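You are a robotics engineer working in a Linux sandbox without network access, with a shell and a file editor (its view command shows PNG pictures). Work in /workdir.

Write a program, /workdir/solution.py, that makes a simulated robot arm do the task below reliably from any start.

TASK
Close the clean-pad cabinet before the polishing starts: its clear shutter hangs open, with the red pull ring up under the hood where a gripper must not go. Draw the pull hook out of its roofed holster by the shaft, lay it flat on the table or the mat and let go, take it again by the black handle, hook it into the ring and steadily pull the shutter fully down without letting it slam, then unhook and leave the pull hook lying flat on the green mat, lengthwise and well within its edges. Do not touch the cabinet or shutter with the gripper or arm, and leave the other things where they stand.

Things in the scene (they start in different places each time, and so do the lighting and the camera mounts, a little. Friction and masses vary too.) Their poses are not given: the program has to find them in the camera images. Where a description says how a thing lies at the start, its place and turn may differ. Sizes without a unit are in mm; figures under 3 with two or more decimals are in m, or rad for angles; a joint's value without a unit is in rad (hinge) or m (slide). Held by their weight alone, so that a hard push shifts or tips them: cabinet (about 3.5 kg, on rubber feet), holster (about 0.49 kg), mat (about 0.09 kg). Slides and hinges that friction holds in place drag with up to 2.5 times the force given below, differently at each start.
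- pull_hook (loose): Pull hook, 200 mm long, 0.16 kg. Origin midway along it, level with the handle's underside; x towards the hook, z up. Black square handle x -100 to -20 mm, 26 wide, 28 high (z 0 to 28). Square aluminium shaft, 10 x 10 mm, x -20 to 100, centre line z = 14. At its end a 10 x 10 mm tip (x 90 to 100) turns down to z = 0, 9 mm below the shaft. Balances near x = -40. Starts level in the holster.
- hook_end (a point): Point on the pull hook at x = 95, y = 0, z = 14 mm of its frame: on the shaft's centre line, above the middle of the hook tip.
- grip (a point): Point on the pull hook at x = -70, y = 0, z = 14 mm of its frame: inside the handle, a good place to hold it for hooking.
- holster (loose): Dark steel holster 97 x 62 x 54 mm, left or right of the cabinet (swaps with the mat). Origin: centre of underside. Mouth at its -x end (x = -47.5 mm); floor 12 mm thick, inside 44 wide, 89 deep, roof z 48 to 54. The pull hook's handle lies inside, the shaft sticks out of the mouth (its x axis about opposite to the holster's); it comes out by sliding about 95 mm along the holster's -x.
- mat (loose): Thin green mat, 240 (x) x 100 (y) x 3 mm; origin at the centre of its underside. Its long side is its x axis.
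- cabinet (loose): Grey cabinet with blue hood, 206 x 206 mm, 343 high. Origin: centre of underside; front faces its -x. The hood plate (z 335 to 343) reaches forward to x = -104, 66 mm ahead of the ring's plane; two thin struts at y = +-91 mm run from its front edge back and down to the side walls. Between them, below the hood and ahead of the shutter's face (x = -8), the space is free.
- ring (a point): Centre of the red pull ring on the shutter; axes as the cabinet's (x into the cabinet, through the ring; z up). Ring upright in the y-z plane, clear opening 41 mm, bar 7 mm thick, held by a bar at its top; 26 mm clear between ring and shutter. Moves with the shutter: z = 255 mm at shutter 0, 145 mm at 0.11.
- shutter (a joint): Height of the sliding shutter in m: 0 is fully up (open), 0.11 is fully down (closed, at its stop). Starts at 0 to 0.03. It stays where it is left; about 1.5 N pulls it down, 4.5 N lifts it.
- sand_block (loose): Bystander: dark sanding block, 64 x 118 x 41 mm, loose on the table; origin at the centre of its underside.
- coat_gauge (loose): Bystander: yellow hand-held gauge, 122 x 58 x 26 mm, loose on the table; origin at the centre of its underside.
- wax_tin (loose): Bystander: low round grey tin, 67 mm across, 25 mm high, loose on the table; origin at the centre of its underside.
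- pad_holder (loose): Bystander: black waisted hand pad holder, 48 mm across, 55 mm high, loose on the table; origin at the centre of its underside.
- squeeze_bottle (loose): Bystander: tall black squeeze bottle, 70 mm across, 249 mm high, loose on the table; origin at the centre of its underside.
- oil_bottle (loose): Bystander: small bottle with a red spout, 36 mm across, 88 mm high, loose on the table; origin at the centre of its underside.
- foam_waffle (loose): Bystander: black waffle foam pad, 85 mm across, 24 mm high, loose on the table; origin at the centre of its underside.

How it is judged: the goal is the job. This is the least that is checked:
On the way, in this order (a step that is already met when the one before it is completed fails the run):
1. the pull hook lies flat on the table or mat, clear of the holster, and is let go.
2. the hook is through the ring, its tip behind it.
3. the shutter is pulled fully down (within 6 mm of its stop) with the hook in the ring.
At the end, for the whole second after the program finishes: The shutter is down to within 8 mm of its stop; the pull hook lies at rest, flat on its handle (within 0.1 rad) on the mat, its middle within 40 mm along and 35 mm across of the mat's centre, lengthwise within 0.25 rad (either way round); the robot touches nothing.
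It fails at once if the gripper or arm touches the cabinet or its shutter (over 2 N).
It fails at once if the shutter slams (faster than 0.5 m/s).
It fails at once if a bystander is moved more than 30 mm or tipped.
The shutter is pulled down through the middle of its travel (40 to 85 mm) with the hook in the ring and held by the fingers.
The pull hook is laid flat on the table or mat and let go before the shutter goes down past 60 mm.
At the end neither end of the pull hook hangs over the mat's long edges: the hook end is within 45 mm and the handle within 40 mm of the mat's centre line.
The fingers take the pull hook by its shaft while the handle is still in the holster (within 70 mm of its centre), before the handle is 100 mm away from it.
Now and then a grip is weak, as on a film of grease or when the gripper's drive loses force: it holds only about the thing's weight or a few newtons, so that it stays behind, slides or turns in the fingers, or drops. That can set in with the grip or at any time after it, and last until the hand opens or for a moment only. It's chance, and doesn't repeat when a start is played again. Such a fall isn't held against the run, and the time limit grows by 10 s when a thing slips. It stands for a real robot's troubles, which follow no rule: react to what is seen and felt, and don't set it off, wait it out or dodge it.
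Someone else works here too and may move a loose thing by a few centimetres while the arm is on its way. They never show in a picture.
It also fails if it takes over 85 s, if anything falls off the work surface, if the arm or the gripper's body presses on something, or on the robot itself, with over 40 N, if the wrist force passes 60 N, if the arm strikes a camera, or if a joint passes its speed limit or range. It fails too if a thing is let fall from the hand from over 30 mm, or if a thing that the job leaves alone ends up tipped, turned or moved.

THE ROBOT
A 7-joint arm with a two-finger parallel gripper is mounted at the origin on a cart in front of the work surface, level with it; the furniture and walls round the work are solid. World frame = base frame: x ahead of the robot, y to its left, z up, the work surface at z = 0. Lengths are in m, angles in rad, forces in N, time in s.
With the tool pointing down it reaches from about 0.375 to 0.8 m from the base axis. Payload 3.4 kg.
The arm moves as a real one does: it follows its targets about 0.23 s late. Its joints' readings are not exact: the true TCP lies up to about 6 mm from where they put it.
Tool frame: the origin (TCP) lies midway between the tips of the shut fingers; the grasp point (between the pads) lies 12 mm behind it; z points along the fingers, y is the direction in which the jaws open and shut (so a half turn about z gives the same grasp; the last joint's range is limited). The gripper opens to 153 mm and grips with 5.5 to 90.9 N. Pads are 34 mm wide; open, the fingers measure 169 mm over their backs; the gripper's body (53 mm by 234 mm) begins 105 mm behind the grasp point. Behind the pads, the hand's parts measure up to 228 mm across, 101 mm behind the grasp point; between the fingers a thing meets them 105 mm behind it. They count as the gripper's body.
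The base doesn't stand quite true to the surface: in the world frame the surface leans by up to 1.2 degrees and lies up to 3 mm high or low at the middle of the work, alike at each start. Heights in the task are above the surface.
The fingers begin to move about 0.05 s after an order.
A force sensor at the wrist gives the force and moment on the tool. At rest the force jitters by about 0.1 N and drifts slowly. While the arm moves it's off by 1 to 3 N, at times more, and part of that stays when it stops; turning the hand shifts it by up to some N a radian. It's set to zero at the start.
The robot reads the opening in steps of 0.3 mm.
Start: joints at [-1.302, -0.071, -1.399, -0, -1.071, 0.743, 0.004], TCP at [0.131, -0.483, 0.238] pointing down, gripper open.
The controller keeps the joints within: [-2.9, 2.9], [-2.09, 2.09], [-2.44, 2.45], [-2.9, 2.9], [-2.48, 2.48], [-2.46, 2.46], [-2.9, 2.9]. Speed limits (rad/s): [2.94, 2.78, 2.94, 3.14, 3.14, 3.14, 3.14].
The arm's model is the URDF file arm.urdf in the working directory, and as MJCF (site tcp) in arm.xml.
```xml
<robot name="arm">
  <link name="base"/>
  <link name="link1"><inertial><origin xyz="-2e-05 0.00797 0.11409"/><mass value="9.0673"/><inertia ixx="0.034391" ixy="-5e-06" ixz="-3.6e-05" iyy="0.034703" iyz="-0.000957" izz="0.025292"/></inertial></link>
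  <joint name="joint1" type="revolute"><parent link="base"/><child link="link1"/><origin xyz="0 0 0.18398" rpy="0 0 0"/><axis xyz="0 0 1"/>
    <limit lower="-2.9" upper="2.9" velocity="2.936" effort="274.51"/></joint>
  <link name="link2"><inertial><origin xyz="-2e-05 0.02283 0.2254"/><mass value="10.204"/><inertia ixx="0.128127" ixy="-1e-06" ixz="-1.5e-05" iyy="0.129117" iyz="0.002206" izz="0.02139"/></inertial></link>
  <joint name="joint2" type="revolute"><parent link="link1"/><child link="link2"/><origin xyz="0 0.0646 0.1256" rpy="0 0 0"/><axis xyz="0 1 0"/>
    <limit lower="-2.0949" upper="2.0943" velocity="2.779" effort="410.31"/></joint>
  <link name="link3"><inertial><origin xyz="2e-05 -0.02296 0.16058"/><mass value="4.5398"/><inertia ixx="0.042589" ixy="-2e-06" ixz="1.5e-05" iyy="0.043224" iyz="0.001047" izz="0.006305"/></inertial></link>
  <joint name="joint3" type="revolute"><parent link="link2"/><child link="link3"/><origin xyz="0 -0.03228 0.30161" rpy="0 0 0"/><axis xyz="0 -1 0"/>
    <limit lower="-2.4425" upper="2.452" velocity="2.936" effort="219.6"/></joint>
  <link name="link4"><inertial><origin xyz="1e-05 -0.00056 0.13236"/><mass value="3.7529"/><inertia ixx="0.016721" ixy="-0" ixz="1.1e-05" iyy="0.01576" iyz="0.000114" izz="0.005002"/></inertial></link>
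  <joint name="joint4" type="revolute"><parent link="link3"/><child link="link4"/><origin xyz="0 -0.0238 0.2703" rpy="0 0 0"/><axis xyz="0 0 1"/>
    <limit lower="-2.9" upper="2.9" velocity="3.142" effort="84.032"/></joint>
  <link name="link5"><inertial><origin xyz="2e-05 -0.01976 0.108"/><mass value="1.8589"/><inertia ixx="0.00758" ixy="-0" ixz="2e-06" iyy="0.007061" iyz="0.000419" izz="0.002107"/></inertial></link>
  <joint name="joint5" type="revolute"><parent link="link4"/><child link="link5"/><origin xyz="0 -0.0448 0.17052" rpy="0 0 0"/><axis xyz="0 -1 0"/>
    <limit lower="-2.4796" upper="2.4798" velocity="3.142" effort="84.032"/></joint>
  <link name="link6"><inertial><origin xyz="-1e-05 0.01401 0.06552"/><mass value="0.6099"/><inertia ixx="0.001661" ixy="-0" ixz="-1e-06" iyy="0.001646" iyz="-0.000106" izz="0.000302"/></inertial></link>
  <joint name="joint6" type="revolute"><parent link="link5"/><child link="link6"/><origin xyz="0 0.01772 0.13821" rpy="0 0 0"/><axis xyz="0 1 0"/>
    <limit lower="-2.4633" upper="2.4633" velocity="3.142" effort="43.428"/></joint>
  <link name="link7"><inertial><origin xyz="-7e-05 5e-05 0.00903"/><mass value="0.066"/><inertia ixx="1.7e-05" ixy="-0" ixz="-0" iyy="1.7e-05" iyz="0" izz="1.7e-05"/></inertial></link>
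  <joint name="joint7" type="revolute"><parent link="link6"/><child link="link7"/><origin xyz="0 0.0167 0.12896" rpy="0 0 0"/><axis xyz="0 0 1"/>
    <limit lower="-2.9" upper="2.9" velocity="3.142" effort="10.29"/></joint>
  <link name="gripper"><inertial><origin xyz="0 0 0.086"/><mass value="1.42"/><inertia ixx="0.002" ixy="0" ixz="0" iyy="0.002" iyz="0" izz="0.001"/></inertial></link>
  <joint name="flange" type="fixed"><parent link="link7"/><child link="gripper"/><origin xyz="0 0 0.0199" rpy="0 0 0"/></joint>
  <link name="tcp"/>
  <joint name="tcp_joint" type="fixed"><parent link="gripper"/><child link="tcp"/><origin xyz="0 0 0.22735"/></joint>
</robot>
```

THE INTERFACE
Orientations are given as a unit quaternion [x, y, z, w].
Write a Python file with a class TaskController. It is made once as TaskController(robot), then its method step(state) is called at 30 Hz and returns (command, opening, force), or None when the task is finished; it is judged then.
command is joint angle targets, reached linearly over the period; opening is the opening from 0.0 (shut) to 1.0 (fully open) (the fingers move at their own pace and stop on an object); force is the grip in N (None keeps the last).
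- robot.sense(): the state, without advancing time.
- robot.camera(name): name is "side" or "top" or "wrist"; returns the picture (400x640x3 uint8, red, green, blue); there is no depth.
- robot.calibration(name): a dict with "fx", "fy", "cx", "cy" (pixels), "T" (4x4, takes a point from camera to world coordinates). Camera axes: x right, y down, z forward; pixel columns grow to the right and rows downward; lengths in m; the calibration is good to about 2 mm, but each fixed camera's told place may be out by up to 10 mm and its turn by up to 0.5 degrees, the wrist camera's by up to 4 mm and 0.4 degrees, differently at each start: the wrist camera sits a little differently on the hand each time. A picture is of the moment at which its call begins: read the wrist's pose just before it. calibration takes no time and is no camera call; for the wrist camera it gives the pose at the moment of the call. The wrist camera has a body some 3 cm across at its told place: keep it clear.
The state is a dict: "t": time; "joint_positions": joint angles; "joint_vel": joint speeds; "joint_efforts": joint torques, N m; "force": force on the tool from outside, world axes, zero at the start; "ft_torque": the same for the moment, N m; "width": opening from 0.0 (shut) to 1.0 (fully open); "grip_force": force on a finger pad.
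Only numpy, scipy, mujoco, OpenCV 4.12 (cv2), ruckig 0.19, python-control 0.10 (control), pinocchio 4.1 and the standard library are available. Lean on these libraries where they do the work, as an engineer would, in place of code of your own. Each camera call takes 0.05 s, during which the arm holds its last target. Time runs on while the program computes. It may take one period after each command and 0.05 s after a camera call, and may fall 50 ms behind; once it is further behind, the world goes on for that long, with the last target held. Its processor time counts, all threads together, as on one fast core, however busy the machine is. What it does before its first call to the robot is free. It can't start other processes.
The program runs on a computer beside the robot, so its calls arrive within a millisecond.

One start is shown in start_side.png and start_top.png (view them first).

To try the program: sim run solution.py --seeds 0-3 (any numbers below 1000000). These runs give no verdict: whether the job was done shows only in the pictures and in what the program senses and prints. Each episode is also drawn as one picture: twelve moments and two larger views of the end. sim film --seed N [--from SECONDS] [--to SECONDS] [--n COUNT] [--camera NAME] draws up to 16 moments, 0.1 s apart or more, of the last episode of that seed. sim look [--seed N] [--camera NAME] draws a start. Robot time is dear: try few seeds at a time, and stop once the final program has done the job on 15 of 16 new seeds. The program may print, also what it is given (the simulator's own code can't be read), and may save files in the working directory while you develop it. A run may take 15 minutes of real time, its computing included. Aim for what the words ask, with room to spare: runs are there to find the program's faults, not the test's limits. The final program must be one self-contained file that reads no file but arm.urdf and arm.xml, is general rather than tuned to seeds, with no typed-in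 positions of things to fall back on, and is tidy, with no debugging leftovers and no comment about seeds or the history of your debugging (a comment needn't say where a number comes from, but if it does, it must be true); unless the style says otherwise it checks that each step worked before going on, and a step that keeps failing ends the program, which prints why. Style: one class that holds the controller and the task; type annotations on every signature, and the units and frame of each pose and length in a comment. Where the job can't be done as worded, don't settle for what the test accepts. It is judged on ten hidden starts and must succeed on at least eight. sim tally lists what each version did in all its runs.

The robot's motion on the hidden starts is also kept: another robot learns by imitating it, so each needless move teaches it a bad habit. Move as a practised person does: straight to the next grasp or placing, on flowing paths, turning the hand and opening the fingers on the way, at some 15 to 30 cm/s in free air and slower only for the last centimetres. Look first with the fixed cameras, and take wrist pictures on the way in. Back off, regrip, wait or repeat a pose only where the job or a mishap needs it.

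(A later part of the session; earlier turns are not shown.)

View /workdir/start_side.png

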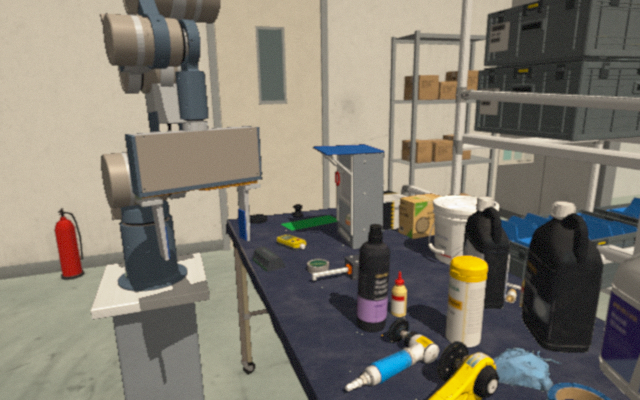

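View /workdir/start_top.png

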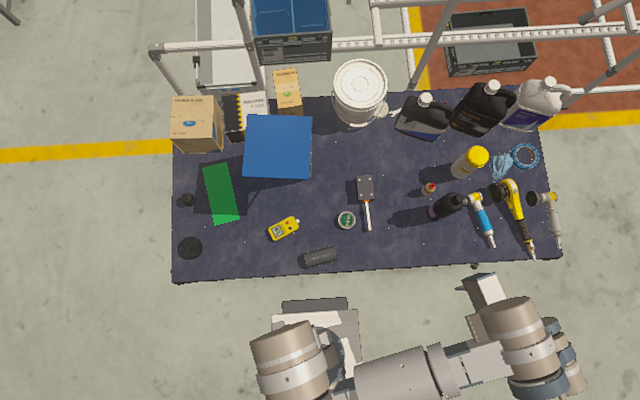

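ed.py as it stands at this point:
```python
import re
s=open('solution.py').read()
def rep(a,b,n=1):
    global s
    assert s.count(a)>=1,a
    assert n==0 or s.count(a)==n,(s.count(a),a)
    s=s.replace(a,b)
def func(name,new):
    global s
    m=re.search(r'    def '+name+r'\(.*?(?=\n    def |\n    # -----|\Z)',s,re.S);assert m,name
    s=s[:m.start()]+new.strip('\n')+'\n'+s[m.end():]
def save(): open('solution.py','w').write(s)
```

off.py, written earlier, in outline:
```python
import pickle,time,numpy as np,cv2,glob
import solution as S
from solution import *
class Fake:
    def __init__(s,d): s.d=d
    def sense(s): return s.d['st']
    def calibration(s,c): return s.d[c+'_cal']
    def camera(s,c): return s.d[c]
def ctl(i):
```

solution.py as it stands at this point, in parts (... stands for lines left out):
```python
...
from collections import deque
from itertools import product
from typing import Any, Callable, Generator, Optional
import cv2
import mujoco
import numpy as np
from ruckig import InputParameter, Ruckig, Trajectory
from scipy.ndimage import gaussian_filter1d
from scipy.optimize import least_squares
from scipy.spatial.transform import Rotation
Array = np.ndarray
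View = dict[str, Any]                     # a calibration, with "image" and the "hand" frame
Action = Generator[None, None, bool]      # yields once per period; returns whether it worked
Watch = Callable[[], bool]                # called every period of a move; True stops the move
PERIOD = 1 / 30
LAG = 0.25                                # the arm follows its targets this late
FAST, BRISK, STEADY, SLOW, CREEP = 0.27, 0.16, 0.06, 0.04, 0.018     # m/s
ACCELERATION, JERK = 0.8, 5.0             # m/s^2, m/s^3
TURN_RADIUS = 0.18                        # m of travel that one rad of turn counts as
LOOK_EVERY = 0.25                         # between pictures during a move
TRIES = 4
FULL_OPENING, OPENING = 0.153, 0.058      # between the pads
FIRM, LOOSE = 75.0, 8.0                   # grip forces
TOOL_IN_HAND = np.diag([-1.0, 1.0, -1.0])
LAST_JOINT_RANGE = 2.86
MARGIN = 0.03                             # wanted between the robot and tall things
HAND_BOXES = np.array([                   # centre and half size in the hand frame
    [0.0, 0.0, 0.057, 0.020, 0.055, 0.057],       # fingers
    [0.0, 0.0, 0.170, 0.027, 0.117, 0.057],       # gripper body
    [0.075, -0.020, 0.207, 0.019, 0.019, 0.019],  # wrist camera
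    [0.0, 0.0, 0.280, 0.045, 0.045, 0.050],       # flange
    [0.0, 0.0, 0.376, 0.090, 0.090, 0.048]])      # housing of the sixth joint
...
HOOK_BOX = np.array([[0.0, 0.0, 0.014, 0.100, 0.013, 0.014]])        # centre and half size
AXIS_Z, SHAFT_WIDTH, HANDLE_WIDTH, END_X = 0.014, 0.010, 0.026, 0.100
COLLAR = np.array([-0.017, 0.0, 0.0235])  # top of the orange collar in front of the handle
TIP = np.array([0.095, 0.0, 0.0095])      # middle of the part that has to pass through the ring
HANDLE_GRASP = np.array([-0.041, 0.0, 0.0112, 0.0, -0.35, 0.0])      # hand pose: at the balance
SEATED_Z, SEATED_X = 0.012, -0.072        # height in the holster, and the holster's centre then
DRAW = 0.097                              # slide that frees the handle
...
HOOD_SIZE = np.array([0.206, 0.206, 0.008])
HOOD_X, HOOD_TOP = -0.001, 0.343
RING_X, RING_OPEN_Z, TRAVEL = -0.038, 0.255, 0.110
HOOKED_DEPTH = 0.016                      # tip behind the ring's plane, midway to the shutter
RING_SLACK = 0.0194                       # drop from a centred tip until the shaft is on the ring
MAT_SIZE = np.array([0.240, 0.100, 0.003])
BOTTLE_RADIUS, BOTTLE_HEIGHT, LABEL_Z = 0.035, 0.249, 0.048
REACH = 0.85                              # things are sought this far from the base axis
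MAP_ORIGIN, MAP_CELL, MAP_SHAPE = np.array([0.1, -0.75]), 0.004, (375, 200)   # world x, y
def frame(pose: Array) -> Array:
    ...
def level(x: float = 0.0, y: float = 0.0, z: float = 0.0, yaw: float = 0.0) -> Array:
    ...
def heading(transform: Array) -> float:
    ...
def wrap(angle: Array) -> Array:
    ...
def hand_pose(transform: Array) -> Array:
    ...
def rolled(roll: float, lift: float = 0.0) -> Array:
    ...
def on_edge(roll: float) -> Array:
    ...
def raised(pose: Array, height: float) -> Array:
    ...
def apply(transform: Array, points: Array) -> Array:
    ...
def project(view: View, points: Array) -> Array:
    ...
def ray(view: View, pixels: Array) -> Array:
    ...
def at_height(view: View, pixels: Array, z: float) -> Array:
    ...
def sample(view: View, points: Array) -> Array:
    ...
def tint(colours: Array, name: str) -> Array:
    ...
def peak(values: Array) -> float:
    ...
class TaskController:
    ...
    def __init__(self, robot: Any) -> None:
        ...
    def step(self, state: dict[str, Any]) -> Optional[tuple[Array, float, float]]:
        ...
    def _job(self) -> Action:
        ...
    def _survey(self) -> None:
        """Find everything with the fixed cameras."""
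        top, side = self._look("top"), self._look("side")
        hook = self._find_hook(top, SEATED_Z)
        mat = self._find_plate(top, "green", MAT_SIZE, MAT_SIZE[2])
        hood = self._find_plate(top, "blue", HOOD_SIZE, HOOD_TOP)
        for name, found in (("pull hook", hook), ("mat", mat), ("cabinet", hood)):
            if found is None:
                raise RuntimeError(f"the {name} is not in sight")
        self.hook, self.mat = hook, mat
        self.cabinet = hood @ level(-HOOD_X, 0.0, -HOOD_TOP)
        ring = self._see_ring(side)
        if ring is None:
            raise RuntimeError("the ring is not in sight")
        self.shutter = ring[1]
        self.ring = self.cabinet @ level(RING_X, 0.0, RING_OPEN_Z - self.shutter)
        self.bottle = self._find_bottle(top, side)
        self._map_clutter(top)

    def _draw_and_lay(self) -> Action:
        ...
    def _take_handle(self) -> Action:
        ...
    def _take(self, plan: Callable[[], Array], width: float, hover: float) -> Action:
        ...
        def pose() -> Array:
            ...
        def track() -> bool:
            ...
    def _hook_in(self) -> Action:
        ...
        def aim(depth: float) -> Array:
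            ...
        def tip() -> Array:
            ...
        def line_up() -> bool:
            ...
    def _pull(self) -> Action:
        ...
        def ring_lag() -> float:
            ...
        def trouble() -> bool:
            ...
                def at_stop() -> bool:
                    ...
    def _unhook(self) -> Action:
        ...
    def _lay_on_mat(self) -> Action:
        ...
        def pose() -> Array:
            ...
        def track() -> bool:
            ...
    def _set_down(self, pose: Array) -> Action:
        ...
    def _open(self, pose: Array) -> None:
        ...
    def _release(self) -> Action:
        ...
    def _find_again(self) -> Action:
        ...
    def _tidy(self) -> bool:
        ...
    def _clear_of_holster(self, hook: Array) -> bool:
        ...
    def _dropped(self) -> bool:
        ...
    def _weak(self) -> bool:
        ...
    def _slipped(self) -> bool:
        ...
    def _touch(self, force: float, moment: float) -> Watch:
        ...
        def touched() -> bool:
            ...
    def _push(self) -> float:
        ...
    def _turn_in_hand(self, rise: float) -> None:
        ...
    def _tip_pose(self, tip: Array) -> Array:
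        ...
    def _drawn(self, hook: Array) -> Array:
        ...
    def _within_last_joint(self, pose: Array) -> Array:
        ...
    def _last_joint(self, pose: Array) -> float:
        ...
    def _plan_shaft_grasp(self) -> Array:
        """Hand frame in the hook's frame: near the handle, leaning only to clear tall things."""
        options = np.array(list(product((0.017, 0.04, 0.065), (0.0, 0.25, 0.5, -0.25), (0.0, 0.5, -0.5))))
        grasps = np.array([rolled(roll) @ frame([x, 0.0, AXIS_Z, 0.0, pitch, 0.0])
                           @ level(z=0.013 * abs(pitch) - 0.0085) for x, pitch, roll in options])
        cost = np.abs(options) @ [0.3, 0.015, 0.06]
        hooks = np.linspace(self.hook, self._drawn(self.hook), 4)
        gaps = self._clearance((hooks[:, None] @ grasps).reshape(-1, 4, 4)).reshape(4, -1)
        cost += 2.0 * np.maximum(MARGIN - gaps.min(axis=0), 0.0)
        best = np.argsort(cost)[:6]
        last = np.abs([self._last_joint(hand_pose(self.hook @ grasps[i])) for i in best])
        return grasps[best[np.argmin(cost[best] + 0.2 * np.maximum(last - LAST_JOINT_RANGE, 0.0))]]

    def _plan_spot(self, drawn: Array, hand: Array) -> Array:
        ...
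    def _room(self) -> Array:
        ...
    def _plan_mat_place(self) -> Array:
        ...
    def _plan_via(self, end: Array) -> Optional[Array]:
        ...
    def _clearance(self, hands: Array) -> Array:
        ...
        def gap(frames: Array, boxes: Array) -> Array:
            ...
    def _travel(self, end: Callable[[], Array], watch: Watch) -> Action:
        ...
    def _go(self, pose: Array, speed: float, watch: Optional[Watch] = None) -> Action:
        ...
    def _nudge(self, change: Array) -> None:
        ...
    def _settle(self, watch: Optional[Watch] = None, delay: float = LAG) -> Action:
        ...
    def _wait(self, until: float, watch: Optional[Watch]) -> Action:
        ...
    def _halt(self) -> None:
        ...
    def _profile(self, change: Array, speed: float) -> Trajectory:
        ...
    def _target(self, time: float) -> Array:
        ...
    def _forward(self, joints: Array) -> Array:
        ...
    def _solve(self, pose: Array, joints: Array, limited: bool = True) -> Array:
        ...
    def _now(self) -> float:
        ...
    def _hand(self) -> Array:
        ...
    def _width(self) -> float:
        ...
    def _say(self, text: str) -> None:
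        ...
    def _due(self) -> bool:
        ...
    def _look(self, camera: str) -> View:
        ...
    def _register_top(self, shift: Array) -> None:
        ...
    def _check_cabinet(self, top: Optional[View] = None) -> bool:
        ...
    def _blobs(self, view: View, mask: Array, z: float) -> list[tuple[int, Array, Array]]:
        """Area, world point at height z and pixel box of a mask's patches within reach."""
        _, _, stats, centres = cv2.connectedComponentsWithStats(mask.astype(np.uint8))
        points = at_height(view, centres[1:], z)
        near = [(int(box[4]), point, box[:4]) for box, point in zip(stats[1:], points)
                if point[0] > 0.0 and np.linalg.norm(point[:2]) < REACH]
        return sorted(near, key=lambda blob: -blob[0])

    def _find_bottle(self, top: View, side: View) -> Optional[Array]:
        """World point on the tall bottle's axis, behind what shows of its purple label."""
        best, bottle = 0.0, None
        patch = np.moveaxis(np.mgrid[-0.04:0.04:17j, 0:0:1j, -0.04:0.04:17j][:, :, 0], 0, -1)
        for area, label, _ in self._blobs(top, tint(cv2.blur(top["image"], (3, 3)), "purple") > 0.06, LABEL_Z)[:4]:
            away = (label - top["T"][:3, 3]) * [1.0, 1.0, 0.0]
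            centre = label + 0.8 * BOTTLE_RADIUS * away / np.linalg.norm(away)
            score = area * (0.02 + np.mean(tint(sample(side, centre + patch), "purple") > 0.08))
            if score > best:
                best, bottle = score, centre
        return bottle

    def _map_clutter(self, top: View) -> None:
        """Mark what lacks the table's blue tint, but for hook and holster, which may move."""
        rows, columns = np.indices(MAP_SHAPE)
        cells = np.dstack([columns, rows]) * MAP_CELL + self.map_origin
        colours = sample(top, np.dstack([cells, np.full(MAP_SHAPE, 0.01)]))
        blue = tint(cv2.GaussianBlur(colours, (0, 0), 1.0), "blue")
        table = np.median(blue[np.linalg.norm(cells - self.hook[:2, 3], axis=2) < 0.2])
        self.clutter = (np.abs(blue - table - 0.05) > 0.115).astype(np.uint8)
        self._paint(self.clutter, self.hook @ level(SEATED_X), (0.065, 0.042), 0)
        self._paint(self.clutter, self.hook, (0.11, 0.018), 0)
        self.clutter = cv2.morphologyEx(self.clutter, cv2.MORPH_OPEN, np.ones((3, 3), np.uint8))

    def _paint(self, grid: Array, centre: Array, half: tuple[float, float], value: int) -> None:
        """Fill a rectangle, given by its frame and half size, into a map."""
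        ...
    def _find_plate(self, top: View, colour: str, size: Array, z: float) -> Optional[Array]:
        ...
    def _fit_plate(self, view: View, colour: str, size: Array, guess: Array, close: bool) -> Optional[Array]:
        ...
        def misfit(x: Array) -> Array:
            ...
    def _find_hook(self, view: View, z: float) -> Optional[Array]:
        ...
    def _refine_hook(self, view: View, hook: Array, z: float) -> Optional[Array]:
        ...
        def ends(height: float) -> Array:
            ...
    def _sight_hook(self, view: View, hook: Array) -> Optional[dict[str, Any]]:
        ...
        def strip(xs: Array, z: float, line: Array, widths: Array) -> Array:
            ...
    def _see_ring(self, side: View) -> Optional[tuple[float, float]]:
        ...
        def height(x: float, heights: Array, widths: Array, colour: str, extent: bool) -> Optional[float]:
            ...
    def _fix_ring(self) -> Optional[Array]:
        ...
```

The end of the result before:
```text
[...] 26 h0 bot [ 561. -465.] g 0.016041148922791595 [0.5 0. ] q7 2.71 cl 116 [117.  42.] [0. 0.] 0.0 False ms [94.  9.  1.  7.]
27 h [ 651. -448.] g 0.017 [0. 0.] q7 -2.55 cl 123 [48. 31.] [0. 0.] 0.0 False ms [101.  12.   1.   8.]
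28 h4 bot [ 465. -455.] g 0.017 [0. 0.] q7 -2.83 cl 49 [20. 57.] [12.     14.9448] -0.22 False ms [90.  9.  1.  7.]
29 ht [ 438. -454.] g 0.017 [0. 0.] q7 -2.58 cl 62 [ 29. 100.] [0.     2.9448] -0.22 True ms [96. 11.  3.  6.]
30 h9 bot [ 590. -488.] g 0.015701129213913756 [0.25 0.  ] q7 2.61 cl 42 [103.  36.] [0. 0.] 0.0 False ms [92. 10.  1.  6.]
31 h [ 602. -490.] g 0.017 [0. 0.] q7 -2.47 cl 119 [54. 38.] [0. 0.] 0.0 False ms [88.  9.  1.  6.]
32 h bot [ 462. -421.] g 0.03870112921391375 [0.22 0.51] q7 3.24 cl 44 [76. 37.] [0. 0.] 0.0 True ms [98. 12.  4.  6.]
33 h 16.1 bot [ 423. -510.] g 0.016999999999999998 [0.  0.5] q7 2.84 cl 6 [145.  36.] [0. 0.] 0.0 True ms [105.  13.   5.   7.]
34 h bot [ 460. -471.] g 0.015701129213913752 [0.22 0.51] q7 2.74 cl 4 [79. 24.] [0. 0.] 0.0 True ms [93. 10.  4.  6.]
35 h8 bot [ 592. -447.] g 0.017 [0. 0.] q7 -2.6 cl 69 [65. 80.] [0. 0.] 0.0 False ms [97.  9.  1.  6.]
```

```bash
cd /workdir; cat > e2.py <<'E'
from ed import *
rep("best = np.argsort(cost)[:6]","best = np.argsort(cost)[:16]")
rep("0.2 * np.maximum(last","0.3 * np.maximum(last")
func('_find_bottle','''
    def _find_bottle(self, top: View, side: View) -> Optional[Array]:
        """World point on the tall bottle's axis: by its purple label, then by its outline."""
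        purple = tint(cv2.blur(top["image"], (3, 3)), "purple") > 0.06
        labels = self._blobs(top, purple, LABEL_Z)[:4]
        if not labels:
            return None
        upright = np.moveaxis(np.mgrid[-0.04:0.04:17j, 0:1, -0.04:0.04:17j][:, :, 0], 0, -1)
        _, label, _ = max(labels, key=lambda blob: blob[0] * (
            0.02 + np.mean(tint(sample(side, blob[1] + upright), "purple") > 0.08)))
        away = (label - top["T"][:3, 3]) * [1.0, 1.0, 0.0]
        away /= np.linalg.norm(away)
        centres = label + 0.025 * away + np.mgrid[-0.03:0.03:21j, -0.03:0.03:21j, 0:1].reshape(3, -1).T
        sideways = np.cross([0.0, 0.0, 1.0], away)
        outward = np.array([-np.cos(a) * away + np.sin(a) * sideways for a in np.linspace(-1.57, 1.57, 9)]
                           + [sideways, -sideways] * 3)
        outline = np.outer(np.r_[np.full(9, 0.004), np.repeat([0.05, 0.09, 0.13], 2)] - LABEL_Z, [0, 0, 1])
        inner, outer = (tint(sample(top, centres[:, None] + outline + (BOTTLE_RADIUS + step) * outward), "blue")
                        for step in (-0.005, 0.005))
        return centres[np.argmax(np.clip(outer - inner, -0.1, 0.1).sum(axis=1))]
''')
save()
E
python3 e2.py; cat > bo.py <<'E'
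from off import *
t=[]
for i in range(36):
    c=ctl(i);c._survey();b=c.bottle;row=[]
    for cam,w,h,f in(('top',60,60,3),('side',40,60,3)):
        v=c._look(cam);im=v['image'].astype('u1')[...,::-1];ce=project(v,np.r_[b[:2],.09 if cam=='top' else .04]).astype(int);o=ce-[w//2,h//2]
        r=cv2.convertScaleAbs(cv2.resize(im[o[1]:o[1]+h,o[0]:o[0]+w],None,fx=f,fy=f,interpolation=cv2.INTER_CUBIC),alpha=1.8)
        for z in (0.004,.17):
            a=np.linspace(0,6.28,24);p=project(v,np.c_[b[0]+.035*np.cos(a),b[1]+.035*np.sin(a),a*0+z])
            for q in (p-o+.5)*f: cv2.circle(r,tuple(q.astype(int).tolist()),1,(0,255,0),-1)
        row.append(r)
    r=np.hstack(row);cv2.putText(r,str(i),(2,15),0,.5,(0,255,255),2);t.append(r)
cv2.imwrite('b.png',np.vstack([np.hstack(t[i:i+6]) for i in range(0,36,6)]))
E
python3 bo.py;  python3 off.py | cut -c1-4,75-220 | egrep '^(1|5|10|14|22|28|29|32|33|34) '
```

View /workdir/b.png

```text
1 ho bot [ 490. -542.] g 0.017 [0. 0.] q7 2.62 cl 53 [123.  60.] [0. 0.] 0.0 True ms [66. 14.  3.  6.]
5 hobot [ 519. -479.] g 0.017 [0. 0.] q7 2.77 cl 42 [73. 37.] [0. 0.] 0.0 True ms [60. 14.  3.  6.]
10 h3 bot [ 459. -517.] g 0.015701129213913756 [0.25 0.  ] q7 2.36 cl 88 [158.  39.] [0. 0.] 0.0 False ms [65. 14.  1.  6.]
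14 h [ 478. -459.] g 0.017 [0. 0.] q7 -2.41 cl 75 [31. 40.] [ 0. 12.] 0.0 False ms [68. 15.  1.  6.]
22 h bot [ 514. -490.] g 0.015701129213913756 [0.25 0.  ] q7 2.31 cl 28 [158.  43.] [0. 0.] 0.0 True ms [63. 14.  3.  6.]
28 h4 bot [ 479. -482.] g 0.017 [0. 0.] q7 -2.83 cl 49 [31. 57.] [0.     8.9448] -0.22 False ms [65. 14.  1.  6.]
29 ht [ 449. -472.] g 0.017 [0. 0.] q7 -2.58 cl 62 [ 32. 100.] [ 0. 18.] 0.0 True ms [63. 14.  3.  6.]
32 h bot [ 464. -449.] g 0.017 [0. 0.] q7 2.66 cl 25 [76. 37.] [0. 0.] 0.0 True ms [62. 14.  3.  6.]
33 h 16.1 bot [ 434. -531.] g 0.039999999999999994 [0.  0.5] q7 2.81 cl 24 [145.  68.] [0. 0.] 0.0 True ms [64. 15.  3.  6.]
34 h bot [ 468. -492.] g 0.015701129213913752 [0.22 0.51] q7 2.74 cl 26 [79. 41.] [0. 0.] 0.0 True ms [61. 14.  3.  6.]
```

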